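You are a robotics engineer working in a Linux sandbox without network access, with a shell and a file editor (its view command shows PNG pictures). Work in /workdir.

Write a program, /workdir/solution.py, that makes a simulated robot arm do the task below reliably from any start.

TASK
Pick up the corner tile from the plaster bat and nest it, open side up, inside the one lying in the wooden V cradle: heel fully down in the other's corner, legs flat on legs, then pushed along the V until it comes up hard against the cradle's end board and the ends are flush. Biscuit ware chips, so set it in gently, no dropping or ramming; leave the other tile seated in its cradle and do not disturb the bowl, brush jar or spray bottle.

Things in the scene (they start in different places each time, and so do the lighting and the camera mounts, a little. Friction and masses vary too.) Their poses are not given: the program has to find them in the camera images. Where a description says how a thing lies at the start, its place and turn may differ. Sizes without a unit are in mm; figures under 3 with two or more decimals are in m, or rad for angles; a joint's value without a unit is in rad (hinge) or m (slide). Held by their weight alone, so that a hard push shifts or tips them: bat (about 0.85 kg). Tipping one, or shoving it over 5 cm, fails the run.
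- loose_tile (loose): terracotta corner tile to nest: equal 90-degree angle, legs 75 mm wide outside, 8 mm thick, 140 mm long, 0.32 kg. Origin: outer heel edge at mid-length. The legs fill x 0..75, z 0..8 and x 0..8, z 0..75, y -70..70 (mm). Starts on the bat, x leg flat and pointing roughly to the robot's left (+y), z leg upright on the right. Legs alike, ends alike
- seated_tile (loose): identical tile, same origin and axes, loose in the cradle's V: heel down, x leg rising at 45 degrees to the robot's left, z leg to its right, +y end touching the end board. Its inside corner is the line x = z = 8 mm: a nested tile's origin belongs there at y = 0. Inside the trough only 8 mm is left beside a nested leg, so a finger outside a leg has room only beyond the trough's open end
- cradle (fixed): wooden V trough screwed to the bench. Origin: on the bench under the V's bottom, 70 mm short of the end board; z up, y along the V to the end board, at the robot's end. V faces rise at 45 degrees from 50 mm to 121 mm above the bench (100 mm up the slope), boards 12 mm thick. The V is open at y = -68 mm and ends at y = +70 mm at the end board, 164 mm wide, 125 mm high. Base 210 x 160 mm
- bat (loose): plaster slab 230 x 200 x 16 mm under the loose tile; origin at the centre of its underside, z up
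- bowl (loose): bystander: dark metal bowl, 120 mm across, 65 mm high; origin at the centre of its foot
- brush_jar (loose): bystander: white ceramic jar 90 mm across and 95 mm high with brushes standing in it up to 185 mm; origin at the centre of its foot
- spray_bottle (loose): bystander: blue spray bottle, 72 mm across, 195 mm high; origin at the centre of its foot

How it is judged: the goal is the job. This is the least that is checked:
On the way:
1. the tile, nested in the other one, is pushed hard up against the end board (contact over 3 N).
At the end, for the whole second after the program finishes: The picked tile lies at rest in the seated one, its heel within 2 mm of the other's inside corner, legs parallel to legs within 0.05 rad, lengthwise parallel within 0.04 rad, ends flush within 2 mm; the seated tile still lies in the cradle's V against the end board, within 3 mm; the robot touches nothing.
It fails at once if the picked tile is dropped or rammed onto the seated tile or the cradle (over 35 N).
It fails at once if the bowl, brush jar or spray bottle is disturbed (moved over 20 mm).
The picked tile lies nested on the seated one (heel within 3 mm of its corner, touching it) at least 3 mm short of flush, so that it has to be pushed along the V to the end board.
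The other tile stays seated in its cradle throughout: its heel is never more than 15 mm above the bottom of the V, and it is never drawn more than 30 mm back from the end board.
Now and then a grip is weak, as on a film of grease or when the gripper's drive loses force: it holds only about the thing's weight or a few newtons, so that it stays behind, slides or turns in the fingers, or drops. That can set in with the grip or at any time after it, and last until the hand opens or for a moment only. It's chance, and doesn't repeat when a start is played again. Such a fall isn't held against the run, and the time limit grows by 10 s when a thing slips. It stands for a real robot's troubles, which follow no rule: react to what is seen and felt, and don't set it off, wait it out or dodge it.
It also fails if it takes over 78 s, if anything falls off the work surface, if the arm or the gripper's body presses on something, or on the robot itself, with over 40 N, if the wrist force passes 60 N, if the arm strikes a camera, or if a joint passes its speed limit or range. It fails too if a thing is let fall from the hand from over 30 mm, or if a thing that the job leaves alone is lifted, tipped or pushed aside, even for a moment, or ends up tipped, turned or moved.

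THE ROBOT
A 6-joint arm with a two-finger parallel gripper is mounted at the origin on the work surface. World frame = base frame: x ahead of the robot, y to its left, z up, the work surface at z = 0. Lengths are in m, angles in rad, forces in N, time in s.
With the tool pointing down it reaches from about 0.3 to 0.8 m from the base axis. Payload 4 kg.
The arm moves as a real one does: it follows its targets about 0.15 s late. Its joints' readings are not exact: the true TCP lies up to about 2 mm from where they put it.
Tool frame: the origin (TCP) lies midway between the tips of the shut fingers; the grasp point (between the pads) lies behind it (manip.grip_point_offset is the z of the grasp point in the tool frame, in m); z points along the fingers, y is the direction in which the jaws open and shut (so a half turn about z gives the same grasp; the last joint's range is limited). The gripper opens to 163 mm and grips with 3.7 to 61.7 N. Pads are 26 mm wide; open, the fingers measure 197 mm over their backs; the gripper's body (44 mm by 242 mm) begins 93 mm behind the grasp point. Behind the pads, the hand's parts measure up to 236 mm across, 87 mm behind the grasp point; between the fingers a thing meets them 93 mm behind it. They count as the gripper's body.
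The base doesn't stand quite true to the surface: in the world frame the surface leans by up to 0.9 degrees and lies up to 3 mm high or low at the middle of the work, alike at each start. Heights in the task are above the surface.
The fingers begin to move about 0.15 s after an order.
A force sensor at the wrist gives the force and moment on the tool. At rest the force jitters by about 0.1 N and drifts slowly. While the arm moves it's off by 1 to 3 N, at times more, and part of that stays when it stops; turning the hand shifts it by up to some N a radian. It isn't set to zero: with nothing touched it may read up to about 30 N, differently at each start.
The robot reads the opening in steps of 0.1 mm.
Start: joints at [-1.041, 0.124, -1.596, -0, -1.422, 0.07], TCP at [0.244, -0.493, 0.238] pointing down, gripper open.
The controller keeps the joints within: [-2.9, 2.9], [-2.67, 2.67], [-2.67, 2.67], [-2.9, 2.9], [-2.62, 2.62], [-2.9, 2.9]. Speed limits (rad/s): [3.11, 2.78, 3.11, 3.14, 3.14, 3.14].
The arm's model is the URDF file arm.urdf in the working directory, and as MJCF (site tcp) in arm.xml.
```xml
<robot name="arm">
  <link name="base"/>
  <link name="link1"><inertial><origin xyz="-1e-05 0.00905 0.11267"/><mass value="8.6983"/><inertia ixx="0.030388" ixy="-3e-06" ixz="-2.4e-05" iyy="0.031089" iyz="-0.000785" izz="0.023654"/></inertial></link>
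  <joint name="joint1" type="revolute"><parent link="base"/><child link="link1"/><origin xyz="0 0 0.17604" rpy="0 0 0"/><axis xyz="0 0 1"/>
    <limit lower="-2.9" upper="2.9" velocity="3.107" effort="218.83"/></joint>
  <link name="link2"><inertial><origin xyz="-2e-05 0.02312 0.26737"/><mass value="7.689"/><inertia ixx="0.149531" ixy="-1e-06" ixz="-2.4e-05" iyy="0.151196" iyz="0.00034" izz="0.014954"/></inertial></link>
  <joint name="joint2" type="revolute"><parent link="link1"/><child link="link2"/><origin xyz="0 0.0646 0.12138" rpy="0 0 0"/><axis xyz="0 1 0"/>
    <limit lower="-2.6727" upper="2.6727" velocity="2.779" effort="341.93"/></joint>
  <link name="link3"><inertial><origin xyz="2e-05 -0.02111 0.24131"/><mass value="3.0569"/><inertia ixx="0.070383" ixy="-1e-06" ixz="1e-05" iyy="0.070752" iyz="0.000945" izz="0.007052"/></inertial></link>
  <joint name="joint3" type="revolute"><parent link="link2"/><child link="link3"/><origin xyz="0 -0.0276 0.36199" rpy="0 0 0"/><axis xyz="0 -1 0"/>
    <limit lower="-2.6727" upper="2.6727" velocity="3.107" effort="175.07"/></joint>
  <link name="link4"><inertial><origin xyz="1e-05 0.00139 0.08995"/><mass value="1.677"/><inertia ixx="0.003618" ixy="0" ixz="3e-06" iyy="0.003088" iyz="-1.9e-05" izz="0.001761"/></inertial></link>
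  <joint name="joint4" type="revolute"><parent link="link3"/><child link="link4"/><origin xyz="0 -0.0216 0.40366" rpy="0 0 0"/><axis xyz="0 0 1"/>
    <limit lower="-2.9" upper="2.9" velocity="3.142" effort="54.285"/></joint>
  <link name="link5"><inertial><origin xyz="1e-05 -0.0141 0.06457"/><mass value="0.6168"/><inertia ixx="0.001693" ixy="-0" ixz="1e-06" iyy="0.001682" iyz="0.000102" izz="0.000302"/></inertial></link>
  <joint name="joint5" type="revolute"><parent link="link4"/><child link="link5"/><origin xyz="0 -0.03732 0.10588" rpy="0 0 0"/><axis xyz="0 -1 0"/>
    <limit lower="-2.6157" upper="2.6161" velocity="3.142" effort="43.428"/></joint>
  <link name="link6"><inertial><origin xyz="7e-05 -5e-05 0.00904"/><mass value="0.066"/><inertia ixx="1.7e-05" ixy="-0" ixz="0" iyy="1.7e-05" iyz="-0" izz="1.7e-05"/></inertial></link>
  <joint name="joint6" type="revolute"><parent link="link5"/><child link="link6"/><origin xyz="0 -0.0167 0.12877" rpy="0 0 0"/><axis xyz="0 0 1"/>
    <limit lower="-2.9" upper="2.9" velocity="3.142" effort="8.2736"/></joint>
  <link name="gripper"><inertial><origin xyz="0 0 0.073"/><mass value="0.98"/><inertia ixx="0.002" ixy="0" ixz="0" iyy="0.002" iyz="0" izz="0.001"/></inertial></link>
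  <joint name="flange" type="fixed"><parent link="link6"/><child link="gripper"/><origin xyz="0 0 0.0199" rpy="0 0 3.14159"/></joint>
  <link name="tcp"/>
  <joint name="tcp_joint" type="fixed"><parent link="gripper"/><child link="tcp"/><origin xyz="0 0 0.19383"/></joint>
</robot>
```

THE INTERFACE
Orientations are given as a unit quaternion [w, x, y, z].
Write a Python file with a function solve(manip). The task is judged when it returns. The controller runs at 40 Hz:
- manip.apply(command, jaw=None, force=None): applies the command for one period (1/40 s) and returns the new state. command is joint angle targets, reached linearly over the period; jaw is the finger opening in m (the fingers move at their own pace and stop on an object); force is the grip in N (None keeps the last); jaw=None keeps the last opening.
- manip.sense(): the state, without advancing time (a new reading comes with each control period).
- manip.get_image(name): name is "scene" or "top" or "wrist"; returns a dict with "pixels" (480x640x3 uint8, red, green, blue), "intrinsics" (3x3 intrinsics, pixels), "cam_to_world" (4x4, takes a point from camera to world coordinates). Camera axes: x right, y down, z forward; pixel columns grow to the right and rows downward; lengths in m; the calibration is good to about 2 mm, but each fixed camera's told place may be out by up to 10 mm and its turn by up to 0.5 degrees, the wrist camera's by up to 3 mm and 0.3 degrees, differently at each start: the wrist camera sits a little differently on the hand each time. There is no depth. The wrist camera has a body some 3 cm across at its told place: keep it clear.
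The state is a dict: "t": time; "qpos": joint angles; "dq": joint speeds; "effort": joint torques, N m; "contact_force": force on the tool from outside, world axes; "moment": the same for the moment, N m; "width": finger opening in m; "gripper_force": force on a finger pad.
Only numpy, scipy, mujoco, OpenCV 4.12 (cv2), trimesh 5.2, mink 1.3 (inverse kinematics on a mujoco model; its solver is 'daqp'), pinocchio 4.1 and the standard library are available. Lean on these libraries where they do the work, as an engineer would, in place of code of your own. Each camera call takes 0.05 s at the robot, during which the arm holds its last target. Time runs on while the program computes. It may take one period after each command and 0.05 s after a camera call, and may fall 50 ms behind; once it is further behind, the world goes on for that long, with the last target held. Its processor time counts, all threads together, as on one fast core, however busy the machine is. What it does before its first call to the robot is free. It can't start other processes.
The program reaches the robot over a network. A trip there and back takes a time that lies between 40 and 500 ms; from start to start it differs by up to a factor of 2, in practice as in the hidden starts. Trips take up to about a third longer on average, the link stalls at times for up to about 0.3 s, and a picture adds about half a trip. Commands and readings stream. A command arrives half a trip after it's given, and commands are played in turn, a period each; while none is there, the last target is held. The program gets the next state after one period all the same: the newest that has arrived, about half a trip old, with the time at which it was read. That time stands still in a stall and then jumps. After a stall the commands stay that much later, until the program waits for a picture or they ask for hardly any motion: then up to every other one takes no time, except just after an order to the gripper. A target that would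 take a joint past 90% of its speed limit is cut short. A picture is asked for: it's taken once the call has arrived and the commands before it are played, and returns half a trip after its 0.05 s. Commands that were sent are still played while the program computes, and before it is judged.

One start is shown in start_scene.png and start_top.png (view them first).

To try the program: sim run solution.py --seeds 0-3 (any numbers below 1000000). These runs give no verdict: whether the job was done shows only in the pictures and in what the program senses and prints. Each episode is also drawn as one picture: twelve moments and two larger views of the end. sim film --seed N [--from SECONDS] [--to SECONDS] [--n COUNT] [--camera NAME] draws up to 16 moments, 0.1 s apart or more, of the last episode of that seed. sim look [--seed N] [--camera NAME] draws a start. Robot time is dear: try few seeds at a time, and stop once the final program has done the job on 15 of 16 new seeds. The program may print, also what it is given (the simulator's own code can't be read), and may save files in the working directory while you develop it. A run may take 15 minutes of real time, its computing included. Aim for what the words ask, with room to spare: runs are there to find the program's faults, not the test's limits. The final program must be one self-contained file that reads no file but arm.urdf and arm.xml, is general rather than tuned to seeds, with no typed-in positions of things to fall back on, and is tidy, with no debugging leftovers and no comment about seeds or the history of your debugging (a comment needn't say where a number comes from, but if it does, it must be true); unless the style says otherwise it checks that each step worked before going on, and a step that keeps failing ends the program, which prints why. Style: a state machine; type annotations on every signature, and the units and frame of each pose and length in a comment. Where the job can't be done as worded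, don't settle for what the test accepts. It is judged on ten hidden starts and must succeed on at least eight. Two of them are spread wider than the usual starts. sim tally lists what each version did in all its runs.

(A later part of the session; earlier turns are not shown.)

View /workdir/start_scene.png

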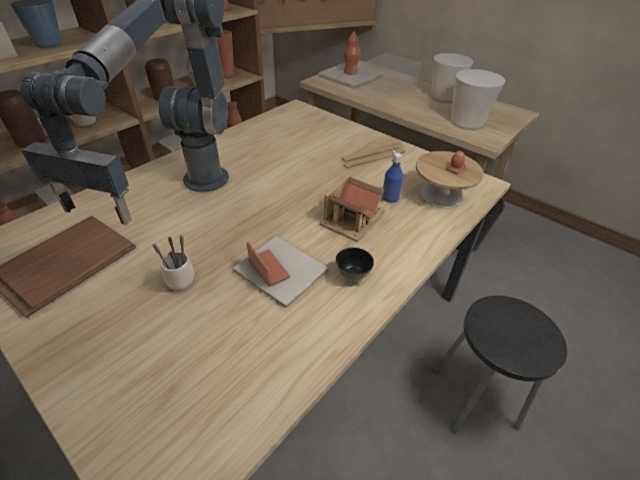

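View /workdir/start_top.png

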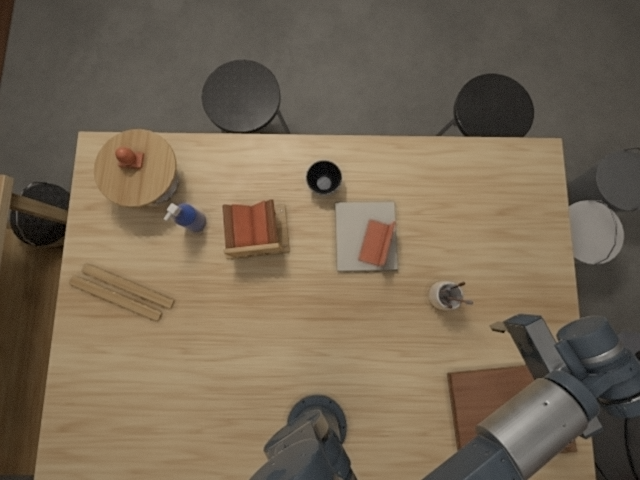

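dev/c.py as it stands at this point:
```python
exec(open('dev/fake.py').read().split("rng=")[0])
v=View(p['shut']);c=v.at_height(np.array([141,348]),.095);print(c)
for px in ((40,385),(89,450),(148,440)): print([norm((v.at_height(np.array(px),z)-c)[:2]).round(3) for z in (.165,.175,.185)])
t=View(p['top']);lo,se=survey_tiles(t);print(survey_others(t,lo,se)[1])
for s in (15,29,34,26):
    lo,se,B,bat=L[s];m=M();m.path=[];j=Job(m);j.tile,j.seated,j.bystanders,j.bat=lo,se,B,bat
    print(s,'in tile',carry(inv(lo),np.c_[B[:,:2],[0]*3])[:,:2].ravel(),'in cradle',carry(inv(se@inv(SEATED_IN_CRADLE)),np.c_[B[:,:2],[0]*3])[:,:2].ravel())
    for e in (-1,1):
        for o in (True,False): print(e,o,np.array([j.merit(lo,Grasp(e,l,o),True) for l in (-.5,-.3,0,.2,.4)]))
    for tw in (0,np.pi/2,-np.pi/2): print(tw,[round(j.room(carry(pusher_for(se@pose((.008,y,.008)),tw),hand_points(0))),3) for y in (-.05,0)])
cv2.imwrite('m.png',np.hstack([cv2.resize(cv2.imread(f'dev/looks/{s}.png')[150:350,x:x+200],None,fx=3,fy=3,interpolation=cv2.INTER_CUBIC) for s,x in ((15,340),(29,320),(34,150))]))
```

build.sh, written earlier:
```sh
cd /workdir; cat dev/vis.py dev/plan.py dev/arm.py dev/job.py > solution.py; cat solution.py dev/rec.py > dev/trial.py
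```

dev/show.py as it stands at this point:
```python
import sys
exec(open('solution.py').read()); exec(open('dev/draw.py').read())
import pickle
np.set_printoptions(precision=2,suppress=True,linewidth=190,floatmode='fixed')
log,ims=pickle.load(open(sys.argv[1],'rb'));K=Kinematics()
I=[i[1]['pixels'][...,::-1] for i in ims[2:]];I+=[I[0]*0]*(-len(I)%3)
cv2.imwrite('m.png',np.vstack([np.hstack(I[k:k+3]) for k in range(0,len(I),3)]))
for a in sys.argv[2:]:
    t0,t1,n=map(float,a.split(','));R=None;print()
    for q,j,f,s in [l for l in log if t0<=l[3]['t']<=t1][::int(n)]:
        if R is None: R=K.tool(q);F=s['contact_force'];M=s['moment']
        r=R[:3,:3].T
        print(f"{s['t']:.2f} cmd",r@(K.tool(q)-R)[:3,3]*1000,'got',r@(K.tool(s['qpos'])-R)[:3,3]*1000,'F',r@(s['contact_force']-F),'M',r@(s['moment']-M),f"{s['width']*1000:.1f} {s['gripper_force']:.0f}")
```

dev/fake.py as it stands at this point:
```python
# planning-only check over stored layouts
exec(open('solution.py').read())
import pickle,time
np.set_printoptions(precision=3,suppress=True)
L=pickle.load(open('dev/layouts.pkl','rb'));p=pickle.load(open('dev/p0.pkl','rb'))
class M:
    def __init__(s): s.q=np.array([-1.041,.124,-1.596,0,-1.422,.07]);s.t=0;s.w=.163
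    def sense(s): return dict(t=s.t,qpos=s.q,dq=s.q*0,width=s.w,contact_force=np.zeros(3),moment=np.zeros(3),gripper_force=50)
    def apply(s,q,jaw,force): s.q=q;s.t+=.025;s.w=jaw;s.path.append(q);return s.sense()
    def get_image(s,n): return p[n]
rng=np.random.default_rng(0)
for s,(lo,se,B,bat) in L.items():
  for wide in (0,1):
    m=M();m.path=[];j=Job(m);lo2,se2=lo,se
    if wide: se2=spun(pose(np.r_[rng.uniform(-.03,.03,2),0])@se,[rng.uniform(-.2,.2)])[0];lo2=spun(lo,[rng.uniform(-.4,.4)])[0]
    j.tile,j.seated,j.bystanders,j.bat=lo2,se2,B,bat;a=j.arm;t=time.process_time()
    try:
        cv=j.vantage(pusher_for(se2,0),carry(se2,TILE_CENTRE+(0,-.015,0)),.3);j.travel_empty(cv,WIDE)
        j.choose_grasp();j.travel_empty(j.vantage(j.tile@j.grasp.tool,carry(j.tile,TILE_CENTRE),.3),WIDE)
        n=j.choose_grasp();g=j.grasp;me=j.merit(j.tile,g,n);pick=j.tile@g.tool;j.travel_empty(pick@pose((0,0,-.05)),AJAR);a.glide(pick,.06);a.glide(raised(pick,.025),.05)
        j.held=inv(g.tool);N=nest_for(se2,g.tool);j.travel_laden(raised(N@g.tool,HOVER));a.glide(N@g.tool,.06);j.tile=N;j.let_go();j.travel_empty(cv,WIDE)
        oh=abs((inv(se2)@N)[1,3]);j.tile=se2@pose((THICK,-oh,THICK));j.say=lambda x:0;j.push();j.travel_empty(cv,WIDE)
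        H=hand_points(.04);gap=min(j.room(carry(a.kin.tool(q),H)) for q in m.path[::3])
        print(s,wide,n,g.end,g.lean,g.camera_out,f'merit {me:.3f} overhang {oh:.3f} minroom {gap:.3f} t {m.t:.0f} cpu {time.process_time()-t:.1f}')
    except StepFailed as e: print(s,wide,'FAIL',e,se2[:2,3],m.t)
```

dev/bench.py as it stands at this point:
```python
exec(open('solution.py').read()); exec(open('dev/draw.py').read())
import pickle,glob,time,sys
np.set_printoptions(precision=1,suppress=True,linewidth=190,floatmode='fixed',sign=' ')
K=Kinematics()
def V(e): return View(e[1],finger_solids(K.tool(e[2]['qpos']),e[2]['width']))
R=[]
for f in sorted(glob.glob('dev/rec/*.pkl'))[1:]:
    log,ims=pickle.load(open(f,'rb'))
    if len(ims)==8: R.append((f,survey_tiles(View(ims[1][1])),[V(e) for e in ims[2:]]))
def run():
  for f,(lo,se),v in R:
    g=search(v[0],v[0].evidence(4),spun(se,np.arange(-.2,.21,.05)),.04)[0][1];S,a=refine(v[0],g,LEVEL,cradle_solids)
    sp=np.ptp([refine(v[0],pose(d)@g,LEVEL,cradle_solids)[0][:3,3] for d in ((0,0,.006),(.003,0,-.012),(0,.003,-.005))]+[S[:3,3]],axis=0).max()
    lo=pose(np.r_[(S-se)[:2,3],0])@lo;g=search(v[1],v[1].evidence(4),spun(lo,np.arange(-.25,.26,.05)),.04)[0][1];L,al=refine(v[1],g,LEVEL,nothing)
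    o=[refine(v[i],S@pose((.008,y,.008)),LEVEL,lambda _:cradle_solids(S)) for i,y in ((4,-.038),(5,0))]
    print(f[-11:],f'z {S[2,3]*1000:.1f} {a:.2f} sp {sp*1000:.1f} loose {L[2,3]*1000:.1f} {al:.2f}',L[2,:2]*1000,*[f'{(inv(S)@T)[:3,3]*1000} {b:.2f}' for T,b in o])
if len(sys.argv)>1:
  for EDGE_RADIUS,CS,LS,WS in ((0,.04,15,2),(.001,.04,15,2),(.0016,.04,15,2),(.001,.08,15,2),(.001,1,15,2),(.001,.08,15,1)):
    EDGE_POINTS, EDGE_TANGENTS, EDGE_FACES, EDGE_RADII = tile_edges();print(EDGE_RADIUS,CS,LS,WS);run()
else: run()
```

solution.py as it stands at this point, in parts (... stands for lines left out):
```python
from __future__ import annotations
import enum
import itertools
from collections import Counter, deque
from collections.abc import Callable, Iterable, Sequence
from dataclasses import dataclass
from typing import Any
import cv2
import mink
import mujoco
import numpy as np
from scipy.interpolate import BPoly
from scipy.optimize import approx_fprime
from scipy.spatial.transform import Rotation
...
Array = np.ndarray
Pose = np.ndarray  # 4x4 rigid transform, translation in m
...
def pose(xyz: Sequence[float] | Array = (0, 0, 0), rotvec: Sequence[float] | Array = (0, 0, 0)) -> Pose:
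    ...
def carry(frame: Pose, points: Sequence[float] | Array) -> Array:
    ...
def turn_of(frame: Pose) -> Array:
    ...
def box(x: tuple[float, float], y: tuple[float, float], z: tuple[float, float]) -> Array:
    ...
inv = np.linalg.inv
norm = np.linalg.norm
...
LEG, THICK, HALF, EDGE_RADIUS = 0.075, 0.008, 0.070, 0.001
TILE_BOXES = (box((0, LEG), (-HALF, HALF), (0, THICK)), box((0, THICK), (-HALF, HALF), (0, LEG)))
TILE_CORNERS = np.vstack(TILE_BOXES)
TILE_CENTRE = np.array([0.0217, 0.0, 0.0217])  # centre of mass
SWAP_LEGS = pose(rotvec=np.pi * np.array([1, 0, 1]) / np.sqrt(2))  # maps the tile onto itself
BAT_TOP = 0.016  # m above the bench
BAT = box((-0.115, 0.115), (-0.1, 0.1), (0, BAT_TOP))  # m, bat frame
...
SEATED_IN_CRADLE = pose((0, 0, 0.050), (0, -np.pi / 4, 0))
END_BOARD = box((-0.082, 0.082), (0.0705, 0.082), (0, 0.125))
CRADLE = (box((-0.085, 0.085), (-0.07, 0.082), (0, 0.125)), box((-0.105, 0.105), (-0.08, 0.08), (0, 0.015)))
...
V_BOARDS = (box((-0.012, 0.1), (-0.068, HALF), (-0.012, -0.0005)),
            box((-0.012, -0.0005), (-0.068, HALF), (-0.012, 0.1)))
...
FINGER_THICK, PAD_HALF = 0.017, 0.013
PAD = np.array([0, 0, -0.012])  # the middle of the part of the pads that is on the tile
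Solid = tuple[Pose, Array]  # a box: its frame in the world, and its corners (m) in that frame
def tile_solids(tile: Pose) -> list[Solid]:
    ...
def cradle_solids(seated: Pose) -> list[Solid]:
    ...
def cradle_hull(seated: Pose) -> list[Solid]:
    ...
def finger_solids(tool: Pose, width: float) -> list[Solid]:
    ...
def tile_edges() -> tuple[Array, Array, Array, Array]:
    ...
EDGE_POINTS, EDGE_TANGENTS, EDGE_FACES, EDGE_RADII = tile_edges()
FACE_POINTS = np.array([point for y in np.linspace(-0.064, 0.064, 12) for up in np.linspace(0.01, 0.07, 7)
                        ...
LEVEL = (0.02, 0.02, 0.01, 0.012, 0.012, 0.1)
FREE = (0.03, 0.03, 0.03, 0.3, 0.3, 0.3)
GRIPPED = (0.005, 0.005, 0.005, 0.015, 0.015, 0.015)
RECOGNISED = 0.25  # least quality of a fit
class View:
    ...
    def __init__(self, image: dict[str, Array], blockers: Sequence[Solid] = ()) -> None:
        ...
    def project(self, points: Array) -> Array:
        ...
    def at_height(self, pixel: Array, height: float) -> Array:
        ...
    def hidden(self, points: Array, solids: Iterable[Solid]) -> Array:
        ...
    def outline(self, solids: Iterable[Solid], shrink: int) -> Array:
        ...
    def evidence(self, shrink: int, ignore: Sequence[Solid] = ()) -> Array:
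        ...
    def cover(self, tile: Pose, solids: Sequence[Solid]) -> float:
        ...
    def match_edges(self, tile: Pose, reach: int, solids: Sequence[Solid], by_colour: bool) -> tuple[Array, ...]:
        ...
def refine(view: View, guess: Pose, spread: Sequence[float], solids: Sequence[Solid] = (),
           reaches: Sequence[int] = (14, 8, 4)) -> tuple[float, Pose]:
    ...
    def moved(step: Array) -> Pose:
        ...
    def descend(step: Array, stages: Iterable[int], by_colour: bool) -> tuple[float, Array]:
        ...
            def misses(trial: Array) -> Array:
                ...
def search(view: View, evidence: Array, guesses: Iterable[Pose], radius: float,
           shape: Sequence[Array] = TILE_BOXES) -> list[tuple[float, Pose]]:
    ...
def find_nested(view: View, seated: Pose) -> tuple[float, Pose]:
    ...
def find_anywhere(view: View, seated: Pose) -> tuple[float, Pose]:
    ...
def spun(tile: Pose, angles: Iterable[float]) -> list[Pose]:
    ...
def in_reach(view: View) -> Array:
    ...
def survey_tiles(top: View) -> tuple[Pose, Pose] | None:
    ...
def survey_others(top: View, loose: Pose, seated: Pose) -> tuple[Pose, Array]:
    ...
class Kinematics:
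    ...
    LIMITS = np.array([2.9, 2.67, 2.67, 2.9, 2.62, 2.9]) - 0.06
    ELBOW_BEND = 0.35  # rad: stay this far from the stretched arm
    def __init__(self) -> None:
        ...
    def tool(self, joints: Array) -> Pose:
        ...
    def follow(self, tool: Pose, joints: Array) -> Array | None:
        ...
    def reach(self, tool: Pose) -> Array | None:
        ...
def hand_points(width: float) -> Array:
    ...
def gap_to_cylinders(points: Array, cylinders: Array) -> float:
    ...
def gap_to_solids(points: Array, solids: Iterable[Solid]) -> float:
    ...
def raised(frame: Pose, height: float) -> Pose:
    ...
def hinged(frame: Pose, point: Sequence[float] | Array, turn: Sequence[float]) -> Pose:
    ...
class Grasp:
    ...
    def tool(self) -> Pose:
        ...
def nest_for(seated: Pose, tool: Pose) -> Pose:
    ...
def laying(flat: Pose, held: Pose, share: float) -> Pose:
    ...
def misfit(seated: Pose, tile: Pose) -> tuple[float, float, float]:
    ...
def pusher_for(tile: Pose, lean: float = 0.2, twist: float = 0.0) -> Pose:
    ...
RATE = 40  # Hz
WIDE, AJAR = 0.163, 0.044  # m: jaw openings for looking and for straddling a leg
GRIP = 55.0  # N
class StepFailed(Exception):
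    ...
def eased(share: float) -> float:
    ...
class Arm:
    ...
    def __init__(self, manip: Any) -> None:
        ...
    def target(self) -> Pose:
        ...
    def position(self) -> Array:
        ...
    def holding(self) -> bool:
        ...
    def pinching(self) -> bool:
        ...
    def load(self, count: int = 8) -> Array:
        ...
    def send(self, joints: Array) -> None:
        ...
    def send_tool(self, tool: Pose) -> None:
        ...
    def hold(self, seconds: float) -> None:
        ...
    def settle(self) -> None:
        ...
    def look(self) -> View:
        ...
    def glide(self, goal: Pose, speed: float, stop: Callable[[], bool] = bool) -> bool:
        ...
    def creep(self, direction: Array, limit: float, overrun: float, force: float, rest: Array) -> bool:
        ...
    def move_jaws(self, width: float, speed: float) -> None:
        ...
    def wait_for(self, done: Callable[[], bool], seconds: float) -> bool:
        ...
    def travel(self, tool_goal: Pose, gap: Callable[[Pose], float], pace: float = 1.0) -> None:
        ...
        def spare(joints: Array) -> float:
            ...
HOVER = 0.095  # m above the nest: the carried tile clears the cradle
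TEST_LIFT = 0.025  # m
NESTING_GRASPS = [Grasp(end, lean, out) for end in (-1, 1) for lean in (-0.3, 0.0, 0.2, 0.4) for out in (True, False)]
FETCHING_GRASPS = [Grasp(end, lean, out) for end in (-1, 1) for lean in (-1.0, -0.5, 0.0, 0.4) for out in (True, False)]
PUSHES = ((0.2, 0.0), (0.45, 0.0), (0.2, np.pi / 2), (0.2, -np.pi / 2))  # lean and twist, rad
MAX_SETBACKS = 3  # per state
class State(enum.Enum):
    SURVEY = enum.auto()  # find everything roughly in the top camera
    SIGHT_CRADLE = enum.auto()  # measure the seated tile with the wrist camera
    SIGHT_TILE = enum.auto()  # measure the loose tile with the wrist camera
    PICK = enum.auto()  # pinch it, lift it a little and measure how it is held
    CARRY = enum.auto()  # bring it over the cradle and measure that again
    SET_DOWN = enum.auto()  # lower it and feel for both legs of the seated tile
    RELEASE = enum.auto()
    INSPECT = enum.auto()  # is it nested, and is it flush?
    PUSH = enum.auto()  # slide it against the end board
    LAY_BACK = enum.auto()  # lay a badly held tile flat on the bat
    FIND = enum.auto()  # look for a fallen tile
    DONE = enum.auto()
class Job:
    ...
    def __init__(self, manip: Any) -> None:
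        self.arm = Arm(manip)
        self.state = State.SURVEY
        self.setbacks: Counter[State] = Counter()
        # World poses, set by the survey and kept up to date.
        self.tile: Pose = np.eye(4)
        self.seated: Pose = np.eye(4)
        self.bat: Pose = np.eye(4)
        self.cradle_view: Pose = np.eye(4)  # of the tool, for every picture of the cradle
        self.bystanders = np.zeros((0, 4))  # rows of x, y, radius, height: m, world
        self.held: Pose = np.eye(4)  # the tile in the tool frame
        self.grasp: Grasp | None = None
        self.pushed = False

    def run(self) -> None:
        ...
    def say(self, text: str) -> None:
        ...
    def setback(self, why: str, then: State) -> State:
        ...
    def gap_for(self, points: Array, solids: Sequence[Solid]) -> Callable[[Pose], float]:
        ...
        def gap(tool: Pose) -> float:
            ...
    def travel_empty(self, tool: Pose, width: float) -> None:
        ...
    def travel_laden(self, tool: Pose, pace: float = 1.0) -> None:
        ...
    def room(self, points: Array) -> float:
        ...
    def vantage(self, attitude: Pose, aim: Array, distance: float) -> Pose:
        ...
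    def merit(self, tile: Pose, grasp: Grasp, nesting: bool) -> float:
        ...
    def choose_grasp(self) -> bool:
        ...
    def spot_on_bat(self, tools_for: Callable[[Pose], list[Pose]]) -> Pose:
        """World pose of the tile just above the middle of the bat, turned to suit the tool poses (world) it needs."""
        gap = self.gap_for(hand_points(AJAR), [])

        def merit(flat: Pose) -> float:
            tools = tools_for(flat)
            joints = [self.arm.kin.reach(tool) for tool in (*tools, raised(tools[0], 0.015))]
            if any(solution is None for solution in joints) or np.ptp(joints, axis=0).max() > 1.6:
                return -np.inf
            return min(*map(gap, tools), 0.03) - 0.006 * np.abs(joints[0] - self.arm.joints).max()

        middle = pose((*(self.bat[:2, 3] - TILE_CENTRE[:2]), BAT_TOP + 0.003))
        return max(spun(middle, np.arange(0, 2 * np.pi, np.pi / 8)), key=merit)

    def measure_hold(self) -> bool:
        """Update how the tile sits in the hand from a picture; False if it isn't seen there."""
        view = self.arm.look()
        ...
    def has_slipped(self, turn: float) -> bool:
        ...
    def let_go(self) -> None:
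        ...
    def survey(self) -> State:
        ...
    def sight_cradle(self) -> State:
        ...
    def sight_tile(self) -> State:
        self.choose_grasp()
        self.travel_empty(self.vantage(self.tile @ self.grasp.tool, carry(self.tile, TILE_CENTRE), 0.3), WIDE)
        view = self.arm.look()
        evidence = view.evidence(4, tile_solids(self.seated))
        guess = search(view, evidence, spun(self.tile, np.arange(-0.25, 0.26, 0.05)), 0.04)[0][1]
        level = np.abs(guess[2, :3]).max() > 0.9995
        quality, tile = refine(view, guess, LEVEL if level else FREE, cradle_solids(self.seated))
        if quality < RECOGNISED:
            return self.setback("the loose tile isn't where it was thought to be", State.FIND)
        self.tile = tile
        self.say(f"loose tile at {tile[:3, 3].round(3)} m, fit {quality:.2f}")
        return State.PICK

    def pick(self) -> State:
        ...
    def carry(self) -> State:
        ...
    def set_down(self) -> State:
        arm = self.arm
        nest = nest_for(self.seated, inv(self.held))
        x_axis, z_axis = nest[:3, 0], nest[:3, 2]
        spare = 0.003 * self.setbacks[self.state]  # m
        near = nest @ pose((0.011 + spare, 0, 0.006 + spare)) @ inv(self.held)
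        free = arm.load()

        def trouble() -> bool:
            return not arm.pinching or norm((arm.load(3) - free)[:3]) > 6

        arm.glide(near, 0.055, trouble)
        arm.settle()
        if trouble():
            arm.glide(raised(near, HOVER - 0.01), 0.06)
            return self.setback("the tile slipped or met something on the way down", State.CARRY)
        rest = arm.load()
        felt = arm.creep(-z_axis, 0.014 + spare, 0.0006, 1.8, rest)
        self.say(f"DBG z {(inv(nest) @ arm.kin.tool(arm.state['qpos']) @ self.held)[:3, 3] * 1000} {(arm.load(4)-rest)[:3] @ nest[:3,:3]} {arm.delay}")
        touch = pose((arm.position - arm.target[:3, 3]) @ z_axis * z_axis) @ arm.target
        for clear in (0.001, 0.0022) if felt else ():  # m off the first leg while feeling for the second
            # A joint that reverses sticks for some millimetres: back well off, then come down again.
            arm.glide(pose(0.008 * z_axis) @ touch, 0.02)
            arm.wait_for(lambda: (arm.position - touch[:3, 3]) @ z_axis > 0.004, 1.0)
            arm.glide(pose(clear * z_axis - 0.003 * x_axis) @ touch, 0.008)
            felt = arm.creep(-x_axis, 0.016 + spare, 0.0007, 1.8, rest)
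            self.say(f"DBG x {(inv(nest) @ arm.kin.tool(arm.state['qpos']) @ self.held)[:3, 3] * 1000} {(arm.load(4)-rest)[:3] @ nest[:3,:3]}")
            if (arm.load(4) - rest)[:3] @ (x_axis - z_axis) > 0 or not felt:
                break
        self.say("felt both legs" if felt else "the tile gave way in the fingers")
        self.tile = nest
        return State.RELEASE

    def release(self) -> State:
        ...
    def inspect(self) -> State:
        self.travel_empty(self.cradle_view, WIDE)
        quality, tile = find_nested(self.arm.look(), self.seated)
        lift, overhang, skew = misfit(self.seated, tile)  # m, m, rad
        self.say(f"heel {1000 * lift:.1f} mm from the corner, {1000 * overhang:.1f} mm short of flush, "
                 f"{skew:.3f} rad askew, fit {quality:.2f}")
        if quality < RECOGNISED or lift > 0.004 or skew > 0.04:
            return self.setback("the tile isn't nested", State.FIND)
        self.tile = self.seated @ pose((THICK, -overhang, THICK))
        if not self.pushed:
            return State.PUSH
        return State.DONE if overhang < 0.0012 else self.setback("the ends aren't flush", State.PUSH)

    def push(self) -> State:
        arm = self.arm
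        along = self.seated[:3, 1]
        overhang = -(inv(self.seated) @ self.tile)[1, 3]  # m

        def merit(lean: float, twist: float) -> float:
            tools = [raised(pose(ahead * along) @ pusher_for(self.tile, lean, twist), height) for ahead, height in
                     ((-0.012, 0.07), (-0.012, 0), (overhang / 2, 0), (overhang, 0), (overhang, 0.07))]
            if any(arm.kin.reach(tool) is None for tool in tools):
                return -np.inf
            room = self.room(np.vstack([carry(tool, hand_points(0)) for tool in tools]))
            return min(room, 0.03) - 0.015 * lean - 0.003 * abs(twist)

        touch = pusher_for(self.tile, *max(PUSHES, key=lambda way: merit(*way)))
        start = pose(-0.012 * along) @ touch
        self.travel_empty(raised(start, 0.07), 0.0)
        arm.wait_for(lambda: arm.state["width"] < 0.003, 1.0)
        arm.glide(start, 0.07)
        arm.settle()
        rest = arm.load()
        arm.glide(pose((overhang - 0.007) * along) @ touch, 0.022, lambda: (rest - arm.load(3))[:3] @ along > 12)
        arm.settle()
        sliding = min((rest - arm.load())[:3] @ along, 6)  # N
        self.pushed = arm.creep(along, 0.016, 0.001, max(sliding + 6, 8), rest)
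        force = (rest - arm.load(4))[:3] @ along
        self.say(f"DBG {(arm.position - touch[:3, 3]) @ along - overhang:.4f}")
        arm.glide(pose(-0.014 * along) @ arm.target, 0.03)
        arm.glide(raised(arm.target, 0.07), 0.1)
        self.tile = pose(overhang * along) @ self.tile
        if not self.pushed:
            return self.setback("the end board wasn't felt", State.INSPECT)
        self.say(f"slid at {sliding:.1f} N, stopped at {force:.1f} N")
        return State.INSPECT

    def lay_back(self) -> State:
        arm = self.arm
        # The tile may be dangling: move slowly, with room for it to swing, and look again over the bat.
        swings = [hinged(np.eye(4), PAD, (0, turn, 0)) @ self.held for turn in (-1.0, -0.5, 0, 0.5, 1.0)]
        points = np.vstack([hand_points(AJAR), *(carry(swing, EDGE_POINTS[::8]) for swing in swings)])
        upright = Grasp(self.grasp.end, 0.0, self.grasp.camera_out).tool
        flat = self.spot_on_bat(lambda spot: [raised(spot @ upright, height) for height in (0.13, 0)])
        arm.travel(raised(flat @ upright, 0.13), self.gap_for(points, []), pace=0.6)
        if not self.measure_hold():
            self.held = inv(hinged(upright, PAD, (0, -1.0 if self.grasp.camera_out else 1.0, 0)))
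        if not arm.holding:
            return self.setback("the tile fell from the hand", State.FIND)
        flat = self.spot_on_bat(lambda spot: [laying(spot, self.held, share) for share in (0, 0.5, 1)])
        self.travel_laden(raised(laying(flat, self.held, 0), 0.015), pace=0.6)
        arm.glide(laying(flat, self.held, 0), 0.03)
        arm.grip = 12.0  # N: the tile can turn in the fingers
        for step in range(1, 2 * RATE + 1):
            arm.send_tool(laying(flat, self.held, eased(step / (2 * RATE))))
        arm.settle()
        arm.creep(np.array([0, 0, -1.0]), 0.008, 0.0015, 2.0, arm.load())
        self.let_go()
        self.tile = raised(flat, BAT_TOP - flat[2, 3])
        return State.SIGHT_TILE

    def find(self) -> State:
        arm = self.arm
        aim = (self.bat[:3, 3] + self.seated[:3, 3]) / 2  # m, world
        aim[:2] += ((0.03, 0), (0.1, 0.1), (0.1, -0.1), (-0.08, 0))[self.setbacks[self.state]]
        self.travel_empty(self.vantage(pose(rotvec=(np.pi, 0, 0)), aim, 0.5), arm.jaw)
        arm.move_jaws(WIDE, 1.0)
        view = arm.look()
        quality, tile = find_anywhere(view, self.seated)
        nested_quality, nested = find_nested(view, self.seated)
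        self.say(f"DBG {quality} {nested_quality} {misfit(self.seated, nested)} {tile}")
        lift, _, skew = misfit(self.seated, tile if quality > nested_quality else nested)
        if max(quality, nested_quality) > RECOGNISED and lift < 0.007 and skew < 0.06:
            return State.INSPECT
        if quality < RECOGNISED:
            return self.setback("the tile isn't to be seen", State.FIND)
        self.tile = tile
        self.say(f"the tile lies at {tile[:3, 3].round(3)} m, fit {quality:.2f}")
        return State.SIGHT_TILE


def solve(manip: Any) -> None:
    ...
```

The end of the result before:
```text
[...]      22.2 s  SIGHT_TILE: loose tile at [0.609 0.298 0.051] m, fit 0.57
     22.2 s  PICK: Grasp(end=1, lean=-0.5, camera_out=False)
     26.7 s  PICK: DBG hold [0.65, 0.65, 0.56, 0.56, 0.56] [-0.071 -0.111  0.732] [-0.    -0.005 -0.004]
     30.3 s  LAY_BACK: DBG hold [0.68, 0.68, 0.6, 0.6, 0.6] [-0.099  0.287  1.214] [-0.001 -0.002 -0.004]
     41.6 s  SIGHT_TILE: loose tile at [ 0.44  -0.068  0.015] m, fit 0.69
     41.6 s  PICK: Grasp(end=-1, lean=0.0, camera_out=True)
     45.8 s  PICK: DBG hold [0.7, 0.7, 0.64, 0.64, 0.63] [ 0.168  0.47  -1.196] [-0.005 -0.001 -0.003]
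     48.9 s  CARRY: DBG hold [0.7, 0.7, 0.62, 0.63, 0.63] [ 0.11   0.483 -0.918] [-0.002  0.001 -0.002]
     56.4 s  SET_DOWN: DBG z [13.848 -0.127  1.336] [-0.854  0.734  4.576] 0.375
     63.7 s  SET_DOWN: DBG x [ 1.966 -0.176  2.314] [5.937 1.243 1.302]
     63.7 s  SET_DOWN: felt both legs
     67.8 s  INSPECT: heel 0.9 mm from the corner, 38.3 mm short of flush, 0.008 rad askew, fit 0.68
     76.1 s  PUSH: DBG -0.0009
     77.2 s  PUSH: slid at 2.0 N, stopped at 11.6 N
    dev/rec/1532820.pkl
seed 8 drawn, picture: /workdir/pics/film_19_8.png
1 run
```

```bash
cd /workdir; python - <<'E'
s=open('dev/job.py').read()
s=s.replace("""        spare = 0.003 * self.setbacks[self.state]  # m
        near = nest @ pose((0.011 + spare, 0, 0.006 + spare)) @ inv(self.held)
""","""        # The pinched leg is midway between the pads; where it seems to be tells the camera's sideways error.
        error = carry(inv(self.held), PAD)[0] - THICK / 2  # m, along the held tile's x
        shift = error * (np.sign(self.held[1, 0]) * self.cradle_view[:3, 1] - x_axis)  # m, world
        near = pose(shift) @ nest @ pose((0.009 + self.spare, 0, 0.005 + self.spare)) @ inv(self.held)
""")
s=s.replace("""            arm.glide(raised(near, HOVER - 0.01), 0.06)
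""","""            if arm.pinching and norm(arm.position - near[:3, 3]) < 0.005:
                self.spare += 0.003
            arm.glide(raised(near, HOVER - 0.01), 0.07)
""")
s=s.replace("0.014 + spare, 0.0006","0.012 + self.spare, 0.0007").replace("0.016 + spare, 0.0007","0.013 + self.spare, 0.0008").replace("- 0.003 * x_axis) @ touch, 0.008)","- 0.0025 * x_axis) @ touch, 0.009)")
s=s.replace("        self.pushed = False\n","        self.spare = 0.0  # m: extra gap to start feeling from, after an early contact\n        self.pushed = False\n")
s=s.replace("(overhang - 0.007) * along) @ touch, 0.022","(overhang - 0.005) * along) @ touch, 0.025").replace("0.016, 0.001, max","0.014, 0.0011, max")
s=s.replace("""        arm.grip = 12.0  # N: the tile can turn in the fingers
        for step in range(1, 2 * RATE + 1):
            arm.send_tool(laying(flat, self.held, eased(step / (2 * RATE))))
        arm.settle()
        arm.creep(np.array([0, 0, -1.0]), 0.008, 0.0015, 2.0, arm.load())
        self.let_go()
        self.tile = raised(flat, BAT_TOP - flat[2, 3])
""","""        arm.grip = 9.0  # N: the tile can turn and give in the fingers
        for share in np.linspace(0, 1, 2 * RATE):
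            arm.send_tool(laying(flat, self.held, eased(share)))
        self.let_go()
        self.tile = flat
""")
s=s.replace("middle = pose((*(self.bat[:2, 3] - TILE_CENTRE[:2]), BAT_TOP + 0.003))","middle = pose(self.bat[:3, 3] + (-TILE_CENTRE[0], 0, BAT_TOP))").replace("tile just above the middle","tile lying in the middle")
s=s.replace("""        self.tile = tile
        self.say(f"loose tile""","""        if self.grasp_count == 0:
            self.bat[2, 3] = tile[2, 3] - BAT_TOP
        self.tile = tile
        self.say(f"loose tile""".replace("self.grasp_count == 0","not self.setbacks"))
s=s.replace("self.travel_laden(raised(laying(flat, self.held, 0), 0.015), pace=0.6)","self.travel_laden(raised(laying(flat, self.held, 0), 0.015), pace=0.7)")
s=s.replace("return State.DONE if overhang < 0.0012 else self.setback(\"the ends aren't flush\", State.PUSH)","""if overhang > 0.0012 or lift > 0.0022:
            return self.setback("the tile isn't fully home", State.PUSH)
        self.say("the tile is nested and flush")
        return State.DONE""")
open('dev/job.py','w').write(s)
E
sh dev/build.sh; cat > dev/c.py <<'E'
exec(open('solution.py').read()); exec(open('dev/draw.py').read())
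import pickle
np.set_printoptions(precision=2,suppress=True,linewidth=190)
K=Kinematics()
def V(e): return View(e[1],finger_solids(K.tool(e[2]['qpos']),e[2]['width']))
# sign check of the sideways correction
e=.002
for end in (-1,1):
  for o in (True,False):
    S=pose((.5,0,0),(0,0,np.pi/2))@SEATED_IN_CRADLE;cv=pusher_for(S);g=Grasp(end,0,o)
    Sm=pose(e*cv[:3,1])@S;h=pose((0,e,0))@inv(g.tool);N=nest_for(Sm,inv(h))
    err=carry(inv(h),PAD)[0]-THICK/2;sh=err*(np.sign(h[1,0])*cv[:3,1]-N[:3,0])
    print(misfit(S,pose(sh)@N@inv(h)@inv(g.tool)),misfit(S,N@inv(h)@inv(g.tool))[0])
log,ims=pickle.load(open('dev/rec/1516994.pkl','rb'))
lo,se=survey_tiles(View(ims[1][1]));v=V(ims[2])
g=search(v,v.evidence(4),spun(se,np.arange(-.2,.21,.05)),.04)[0][1];S=refine(v,g,LEVEL,cradle_solids(g))[1];O=[]
for e in ims[-2:]:
    v=V(e);q,T=find_nested(v,S);print((inv(S)@T)[:3,3]*1000,turn_of(inv(S)@T)*1000);O.append(draw(v,[T],cradle_solids(S),3)[100:1300,500:1450])
cv2.imwrite('m.png',np.hstack(O))
E
python dev/c.py
```

View /workdir/m.png

```text
(1.3877787807814457e-17, 0.039000000000000035, 4.967391647072135e-33) 0.001530733729460358
(1.3877787807814457e-17, 0.039000000000000035, 4.967391647072135e-33) 0.00369551813004516
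(1.5515838457795457e-17, 0.039000000000000035, 2.4492935982947064e-16) 0.001530733729460371
(1.5515838457795457e-17, 0.039000000000000035, 2.4492935982947064e-16) 0.0036955181300451566
[  8.01 -41.44  10.7 ] [-15.23   5.86  -7.54]
[ 7.72 -0.15  8.51] [-0.58  4.05  0.79]
```

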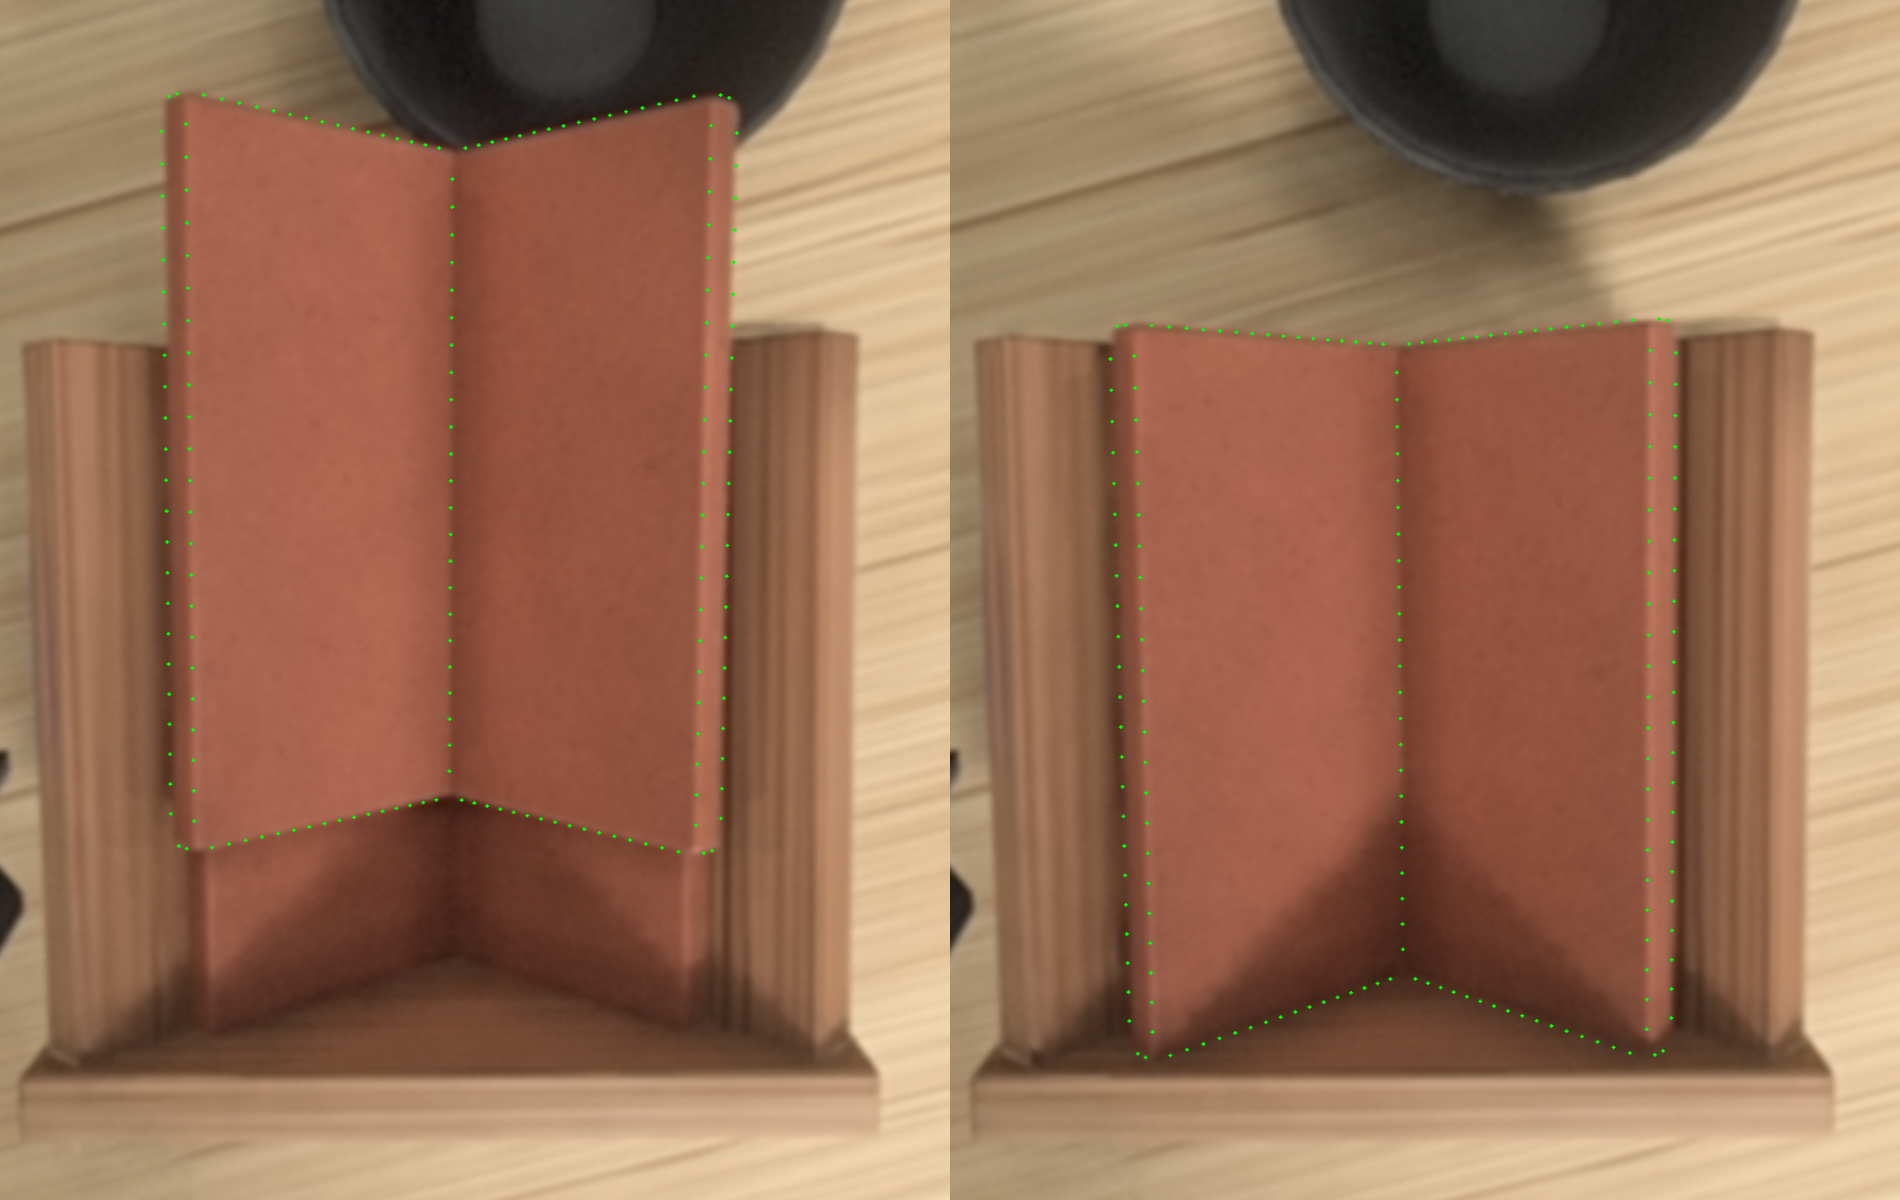

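```bash
cd /workdir; cat > dev/c.py <<'E'
exec(open('solution.py').read()); exec(open('dev/draw.py').read())
import pickle,glob
from scipy.optimize import least_squares
np.set_printoptions(precision=1,suppress=True,linewidth=190)
K=Kinematics()
def V(e): return View(e[1],finger_solids(K.tool(e[2]['qpos']),e[2]['width']))
for f in ('1516994','1500133'):
  log,ims=pickle.load(open(f'dev/rec/{f}.pkl','rb'))
  top=View(ims[1][1]);lo,se=survey_tiles(top);B=survey_others(top,lo,se)[1];v=V(ims[2])
  g=search(v,v.evidence(4),spun(se,np.arange(-.2,.21,.05)),.04)[0][1];S=refine(v,g,LEVEL,cradle_solids(g))[1];C=S@inv(SEATED_IN_CRADLE)
  print('top',carry(inv(se@inv(SEATED_IN_CRADLE)),[*B[1,:2],0])*1000)
  for e in (ims[2],ims[-1]):
    v=V(e);P=[]
    for x in range(290,430,6):
        c=v.rgb[:130,x,1];P.append(carry(inv(C),v.at_height([x,np.diff(c).argmax()+.5],C[2,3]+.065))[:2])
    P=np.array(P);r=least_squares(lambda c:norm(P-c,axis=1)-.06,[0,-.17],loss='soft_l1',f_scale=.0005);print(r.x*1000,np.abs(r.fun).mean()*1000)
L=pickle.load(open('dev/layouts.pkl','rb'))
print(np.array(sorted([carry(inv(se@inv(SEATED_IN_CRADLE)),[*B[k,:2],0])[:2]*1000 for lo,se,B,_ in L.values() for k in (0,1)],key=norm))[:14].T)
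# fingertip rows in the first picture of each run
O=[]
for f in sorted(glob.glob('dev/rec/*.pkl'))[1:13]:
    ims=pickle.load(open(f,'rb'))[1];im=ims[2][1]['pixels'][...,::-1];O.append(cv2.resize(np.hstack([im[270:320,125:185],im[270:320,560:620]]),None,fx=4,fy=4))
cv2.imwrite('m.png',np.vstack([np.hstack(O[i:i+3]) for i in (0,3,6,9)]))
print(V(ims[2]).project(carry(K.tool(ims[2][2]['qpos']),[[.013,-.08166,0],[.013,.08166,0]])))
E
python dev/c.py
```

View /workdir/m.png

```text
top [ -28.3 -153.5   -0. ]
[ -34.4 -164.8] 5.160559590952223
[ -35.2 -164.6] 9.833871059883501
top [ -28.3 -153.5   -0. ]
[ -34.4 -165. ] 7.441377245767842
[ -35.4 -164.7] 9.831693117757293
[[ 162.6  163.6  -82.2  174.9   78.2   52.8  175.9 -170.9  186.6  181.3  187.5  152.2  -48.   184.6]
 [ -49.9   51.4 -151.7    7.  -157.3 -168.9  -56.9  -71.5   -7.7  -55.4  -69.2 -150.3 -211.4 -115.5]]
[[163.4 282.4]
 [580.  282.3]]
```

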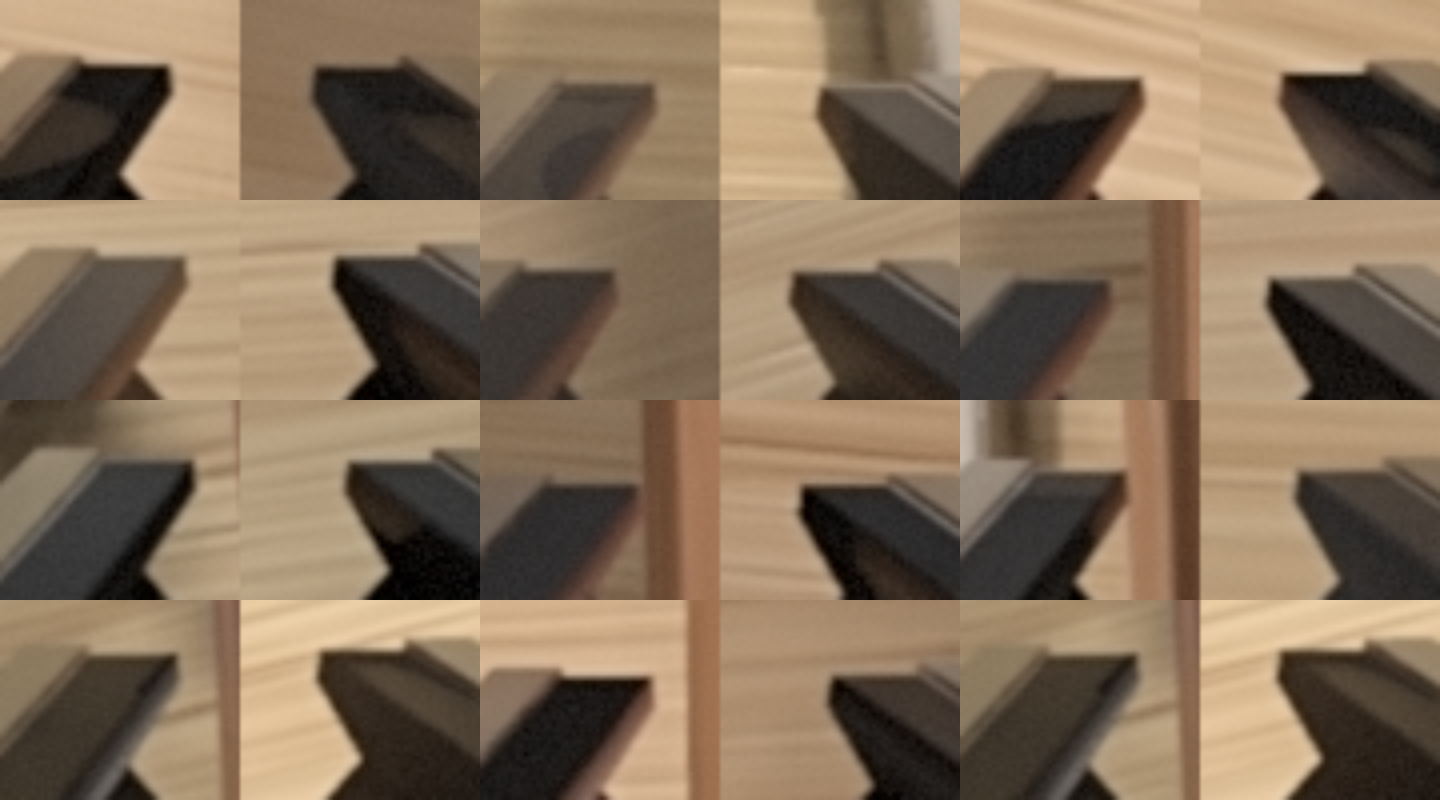

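```bash
cd /workdir; cat > dev/c.py <<'E'
exec(open('solution.py').read()); exec(open('dev/draw.py').read())
import pickle,glob
from scipy.optimize import least_squares
np.set_printoptions(precision=1,suppress=True,linewidth=190)
K=Kinematics();O=[]
def V(e): return View(e[1],finger_solids(K.tool(e[2]['qpos']),e[2]['width']))
for f in ('1516994','1500133'):
  log,ims=pickle.load(open(f'dev/rec/{f}.pkl','rb'))
  top=View(ims[1][1]);lo,se=survey_tiles(top);B=survey_others(top,lo,se)[1];v=V(ims[2])
  g=search(v,v.evidence(4),spun(se,np.arange(-.2,.21,.05)),.04)[0][1];S=refine(v,g,LEVEL,cradle_solids(g))[1];C=S@inv(SEATED_IN_CRADLE)
  for e in (ims[2],ims[-2],ims[-1]): O.append(e[1]['pixels'][:240,160:560,::-1])
  for e in (ims[2],ims[-1]):
    v=V(e);P=[]
    for x in range(300,425,6):
        c=v.rgb[:125,x,0]-v.rgb[:125,x,2];y=np.where(c<20)[0]
        if len(y):P.append(carry(inv(C),v.at_height([x,y.max()+.5],C[2,3]+.065))[:2])
    P=np.array(P);r=least_squares(lambda c:norm(P-c,axis=1)-.06,[0,-.17],loss='soft_l1',f_scale=.0005);print(r.x*1000,np.abs(r.fun).mean()*1000)
cv2.imwrite('m.png',cv2.resize(np.vstack([np.hstack(O[:3]),np.hstack(O[3:])]),None,fx=1.6,fy=1.6))
E
python dev/c.py
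```

View /workdir/m.png

```text
[ -30.6 -164.1] 0.4131267602894849
[ -30.5 -164.1] 0.27341250013230195
[ -30.8 -164.1] 0.4112124617986761
[ -30.7 -164.1] 0.32938905775445537
```

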